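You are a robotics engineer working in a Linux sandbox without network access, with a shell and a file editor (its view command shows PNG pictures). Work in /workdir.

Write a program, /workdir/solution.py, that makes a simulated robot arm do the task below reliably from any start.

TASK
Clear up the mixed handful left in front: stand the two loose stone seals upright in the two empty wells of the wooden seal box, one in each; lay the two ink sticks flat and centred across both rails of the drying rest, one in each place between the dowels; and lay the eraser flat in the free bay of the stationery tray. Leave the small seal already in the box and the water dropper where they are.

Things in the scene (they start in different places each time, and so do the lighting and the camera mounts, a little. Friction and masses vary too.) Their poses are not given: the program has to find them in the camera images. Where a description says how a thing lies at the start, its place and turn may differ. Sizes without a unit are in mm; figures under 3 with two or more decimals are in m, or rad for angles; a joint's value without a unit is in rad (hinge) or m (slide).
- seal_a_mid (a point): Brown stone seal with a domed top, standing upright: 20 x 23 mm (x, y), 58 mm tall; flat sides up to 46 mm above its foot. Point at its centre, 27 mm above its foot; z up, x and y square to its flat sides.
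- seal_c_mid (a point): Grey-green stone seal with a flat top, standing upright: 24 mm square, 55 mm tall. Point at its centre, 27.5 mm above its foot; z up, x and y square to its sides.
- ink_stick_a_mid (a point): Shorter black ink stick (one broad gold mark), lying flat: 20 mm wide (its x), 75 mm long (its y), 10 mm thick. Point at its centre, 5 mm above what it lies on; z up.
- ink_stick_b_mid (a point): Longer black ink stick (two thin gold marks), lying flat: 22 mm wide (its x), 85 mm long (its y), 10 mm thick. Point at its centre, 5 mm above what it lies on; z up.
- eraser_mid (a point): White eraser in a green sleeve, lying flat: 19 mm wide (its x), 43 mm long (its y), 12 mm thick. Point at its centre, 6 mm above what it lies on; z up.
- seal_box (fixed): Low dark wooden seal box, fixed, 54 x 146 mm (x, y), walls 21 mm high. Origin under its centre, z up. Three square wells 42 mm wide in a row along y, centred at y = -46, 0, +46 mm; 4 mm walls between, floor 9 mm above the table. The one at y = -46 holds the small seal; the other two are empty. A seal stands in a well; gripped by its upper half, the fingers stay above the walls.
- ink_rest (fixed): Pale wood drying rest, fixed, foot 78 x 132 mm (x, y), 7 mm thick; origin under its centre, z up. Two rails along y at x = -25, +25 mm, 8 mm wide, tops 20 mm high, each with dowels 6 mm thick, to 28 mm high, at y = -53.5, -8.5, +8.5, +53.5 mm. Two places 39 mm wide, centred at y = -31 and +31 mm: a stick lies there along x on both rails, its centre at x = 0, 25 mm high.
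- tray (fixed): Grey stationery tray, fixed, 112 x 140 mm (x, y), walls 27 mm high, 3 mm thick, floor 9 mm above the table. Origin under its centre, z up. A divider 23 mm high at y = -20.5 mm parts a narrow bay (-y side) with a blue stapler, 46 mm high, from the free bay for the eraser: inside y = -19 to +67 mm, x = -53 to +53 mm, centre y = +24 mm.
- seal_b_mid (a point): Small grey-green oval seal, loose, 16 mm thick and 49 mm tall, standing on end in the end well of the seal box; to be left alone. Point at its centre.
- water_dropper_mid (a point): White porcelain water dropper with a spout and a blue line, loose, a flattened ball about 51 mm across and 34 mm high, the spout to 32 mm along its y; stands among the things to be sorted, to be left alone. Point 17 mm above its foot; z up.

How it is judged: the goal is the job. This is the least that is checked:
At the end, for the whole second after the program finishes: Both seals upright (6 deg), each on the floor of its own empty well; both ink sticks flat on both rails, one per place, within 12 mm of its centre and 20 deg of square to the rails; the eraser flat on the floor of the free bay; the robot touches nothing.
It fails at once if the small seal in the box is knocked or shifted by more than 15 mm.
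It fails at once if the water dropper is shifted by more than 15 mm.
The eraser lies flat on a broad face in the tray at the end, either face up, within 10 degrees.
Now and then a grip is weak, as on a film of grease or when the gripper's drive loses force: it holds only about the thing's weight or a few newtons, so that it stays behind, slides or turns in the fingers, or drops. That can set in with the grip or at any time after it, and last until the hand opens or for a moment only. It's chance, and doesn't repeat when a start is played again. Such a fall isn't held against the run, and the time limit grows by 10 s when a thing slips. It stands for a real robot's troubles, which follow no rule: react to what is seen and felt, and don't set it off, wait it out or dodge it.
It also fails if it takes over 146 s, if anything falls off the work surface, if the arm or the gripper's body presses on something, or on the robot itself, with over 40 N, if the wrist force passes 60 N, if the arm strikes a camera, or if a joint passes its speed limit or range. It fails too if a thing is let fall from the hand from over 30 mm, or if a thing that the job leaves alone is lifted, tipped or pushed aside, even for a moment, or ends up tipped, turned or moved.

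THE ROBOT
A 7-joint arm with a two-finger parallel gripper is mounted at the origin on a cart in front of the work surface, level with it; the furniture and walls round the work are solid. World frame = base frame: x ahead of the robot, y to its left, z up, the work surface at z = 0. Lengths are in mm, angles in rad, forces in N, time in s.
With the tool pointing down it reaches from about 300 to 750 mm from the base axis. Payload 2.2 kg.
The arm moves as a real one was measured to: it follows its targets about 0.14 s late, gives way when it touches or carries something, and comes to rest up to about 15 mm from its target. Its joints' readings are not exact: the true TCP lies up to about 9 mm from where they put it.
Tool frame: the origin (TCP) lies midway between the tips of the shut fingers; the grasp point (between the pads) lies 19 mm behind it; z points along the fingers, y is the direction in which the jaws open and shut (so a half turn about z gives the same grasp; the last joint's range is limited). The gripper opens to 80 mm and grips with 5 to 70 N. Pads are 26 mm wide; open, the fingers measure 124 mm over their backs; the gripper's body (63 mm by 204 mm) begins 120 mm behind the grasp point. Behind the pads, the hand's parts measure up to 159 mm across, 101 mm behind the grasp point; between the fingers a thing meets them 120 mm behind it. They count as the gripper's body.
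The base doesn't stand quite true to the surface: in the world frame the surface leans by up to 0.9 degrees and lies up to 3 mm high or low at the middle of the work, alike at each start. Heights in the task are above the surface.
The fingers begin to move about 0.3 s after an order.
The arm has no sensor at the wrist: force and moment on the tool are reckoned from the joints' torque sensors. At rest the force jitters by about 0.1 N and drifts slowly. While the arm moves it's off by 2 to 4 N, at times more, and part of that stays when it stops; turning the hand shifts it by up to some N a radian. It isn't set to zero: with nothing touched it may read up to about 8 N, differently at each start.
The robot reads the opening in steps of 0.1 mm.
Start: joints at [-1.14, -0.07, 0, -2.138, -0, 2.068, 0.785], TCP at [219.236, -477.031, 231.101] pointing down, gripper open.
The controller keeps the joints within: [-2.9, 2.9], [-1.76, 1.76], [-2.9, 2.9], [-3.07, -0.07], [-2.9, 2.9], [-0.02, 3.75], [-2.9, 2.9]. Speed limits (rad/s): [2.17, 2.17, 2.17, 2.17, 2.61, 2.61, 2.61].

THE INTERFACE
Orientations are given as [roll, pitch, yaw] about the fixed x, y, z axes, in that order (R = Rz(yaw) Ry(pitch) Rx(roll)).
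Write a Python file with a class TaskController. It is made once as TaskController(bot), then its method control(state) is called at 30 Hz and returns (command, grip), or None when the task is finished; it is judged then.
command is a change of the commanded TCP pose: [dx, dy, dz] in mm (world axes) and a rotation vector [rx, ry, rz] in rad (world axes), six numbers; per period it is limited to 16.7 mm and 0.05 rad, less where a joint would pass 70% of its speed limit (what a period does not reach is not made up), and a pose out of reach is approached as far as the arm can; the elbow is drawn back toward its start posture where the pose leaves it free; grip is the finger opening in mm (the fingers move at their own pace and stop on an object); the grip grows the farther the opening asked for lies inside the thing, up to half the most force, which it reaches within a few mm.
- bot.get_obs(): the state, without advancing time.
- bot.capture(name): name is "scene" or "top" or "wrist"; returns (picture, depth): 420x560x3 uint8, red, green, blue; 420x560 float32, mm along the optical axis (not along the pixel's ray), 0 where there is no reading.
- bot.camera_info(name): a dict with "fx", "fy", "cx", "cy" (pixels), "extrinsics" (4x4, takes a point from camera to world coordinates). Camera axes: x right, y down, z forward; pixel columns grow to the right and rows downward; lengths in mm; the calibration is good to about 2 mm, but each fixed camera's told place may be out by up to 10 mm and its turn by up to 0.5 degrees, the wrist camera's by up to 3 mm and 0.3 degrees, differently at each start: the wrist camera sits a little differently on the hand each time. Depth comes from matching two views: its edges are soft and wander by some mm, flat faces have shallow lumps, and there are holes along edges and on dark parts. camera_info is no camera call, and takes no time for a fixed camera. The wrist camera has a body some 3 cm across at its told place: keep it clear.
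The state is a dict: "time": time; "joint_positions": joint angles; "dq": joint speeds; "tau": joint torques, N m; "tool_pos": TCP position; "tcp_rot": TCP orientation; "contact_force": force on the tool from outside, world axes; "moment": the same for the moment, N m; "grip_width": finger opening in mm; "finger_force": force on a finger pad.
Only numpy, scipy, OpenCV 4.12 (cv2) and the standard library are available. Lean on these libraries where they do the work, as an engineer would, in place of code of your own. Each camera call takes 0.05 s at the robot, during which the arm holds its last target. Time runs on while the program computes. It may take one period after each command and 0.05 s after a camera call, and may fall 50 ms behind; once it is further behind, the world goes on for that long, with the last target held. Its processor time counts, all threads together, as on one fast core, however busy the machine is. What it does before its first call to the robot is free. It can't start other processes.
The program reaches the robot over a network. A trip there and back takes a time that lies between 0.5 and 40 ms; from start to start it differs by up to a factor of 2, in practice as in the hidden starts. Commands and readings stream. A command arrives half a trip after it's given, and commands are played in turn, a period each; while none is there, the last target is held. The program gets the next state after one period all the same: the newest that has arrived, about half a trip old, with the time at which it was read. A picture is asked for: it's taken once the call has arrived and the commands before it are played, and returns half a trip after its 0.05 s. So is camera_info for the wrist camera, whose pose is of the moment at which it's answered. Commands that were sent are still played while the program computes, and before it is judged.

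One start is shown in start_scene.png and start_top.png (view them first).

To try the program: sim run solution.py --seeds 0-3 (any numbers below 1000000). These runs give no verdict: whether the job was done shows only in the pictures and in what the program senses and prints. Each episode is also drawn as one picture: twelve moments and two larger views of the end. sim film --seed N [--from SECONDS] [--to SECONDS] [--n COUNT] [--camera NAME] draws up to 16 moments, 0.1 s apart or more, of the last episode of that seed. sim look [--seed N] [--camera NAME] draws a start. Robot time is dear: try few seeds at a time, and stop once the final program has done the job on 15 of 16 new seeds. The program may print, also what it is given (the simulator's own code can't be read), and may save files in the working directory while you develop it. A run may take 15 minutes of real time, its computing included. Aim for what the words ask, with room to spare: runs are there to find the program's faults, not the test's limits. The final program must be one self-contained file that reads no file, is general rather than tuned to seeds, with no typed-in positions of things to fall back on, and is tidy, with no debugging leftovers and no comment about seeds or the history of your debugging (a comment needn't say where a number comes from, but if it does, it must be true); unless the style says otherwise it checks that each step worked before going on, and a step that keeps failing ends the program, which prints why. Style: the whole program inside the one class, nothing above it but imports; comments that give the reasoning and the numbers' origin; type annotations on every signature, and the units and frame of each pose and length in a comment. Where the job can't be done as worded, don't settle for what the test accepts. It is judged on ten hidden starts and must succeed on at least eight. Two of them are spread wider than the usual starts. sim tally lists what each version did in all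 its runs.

View /workdir/start_scene.png

View /workdir/start_top.png

```bash
cd /workdir; ls -la; sim --help; sim run --help; sim look --help; sim film --help; nproc; python3 -c "import matplotlib; print(matplotlib.__version__)"; python3 --version
```

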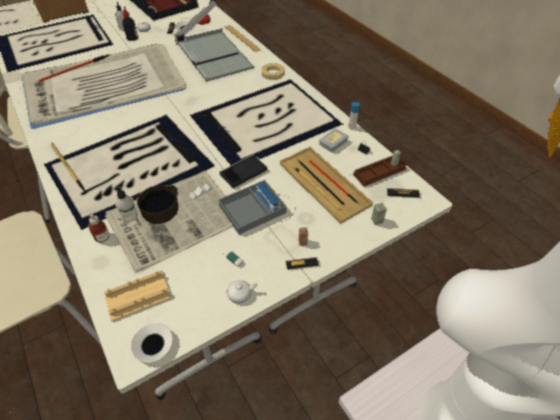

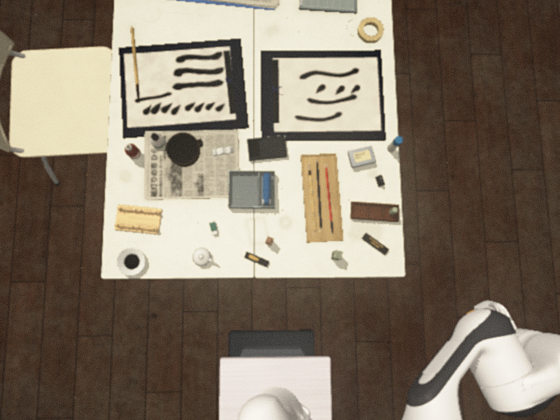

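```text
total 736
drwxr-xr-x  3 agent agent   4096 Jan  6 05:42 .
drwxr-xr-x 23 root  root    4096 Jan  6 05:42 ..
drwxr-xr-x  2 agent agent   4096 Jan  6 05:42 pics
-rw-r--r--  1 agent agent 341021 Jan  1  1970 start_scene.png
-rw-r--r--  1 agent agent 394708 Jan  1  1970 start_top.png
usage: sim [-h] {run,look,film,tally} ...

positional arguments:
  {run,look,film,tally}

options:
  -h, --help            show this help message and exit
usage: sim run [-h] [--seeds SEEDS] [--film] program

positional arguments:
  program

options:
  -h, --help     show this help message and exit
  --seeds SEEDS
  --film
usage: sim look [-h] [--seed SEED] [--camera CAMERA]

options:
  -h, --help       show this help message and exit
  --seed SEED
  --camera CAMERA
usage: sim film [-h] [--seed SEED] [--from START] [--to STOP] [--n N]
                [--camera CAMERA]

options:
  -h, --help       show this help message and exit
  --seed SEED
  --from START
  --to STOP
  --n N
  --camera CAMERA
4
Python 3.13.15
Traceback (most recent call last):
  File "<string>", line 1, in <module>
    import matplotlib; print(matplotlib.__version__)
    ^^^^^^^^^^^^^^^^^
ModuleNotFoundError: No module named 'matplotlib'
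```

```bash
cd /workdir; for s in 0 1 2 3 4 5; do sim look --seed $s --camera top; done; sim look --seed 0 --camera wrist; ls -la pics; sim tally
```

```text
picture: /workdir/pics/look_1.png
picture: /workdir/pics/look_2.png
picture: /workdir/pics/look_3.png
picture: /workdir/pics/look_4.png
picture: /workdir/pics/look_5.png
picture: /workdir/pics/look_6.png
picture: /workdir/pics/look_7.png
total 2744
drwxr-xr-x 2 agent agent   4096 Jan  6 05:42 .
drwxr-xr-x 3 agent agent   4096 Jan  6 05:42 ..
-rw-r--r-- 1 agent agent 399864 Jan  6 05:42 look_1.png
-rw-r--r-- 1 agent agent 401034 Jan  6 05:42 look_2.png
-rw-r--r-- 1 agent agent 404053 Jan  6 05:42 look_3.png
-rw-r--r-- 1 agent agent 402218 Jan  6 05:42 look_4.png
-rw-r--r-- 1 agent agent 398308 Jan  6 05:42 look_5.png
-rw-r--r-- 1 agent agent 399500 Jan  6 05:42 look_6.png
-rw-r--r-- 1 agent agent 381816 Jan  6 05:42 look_7.png
no runs yet
```

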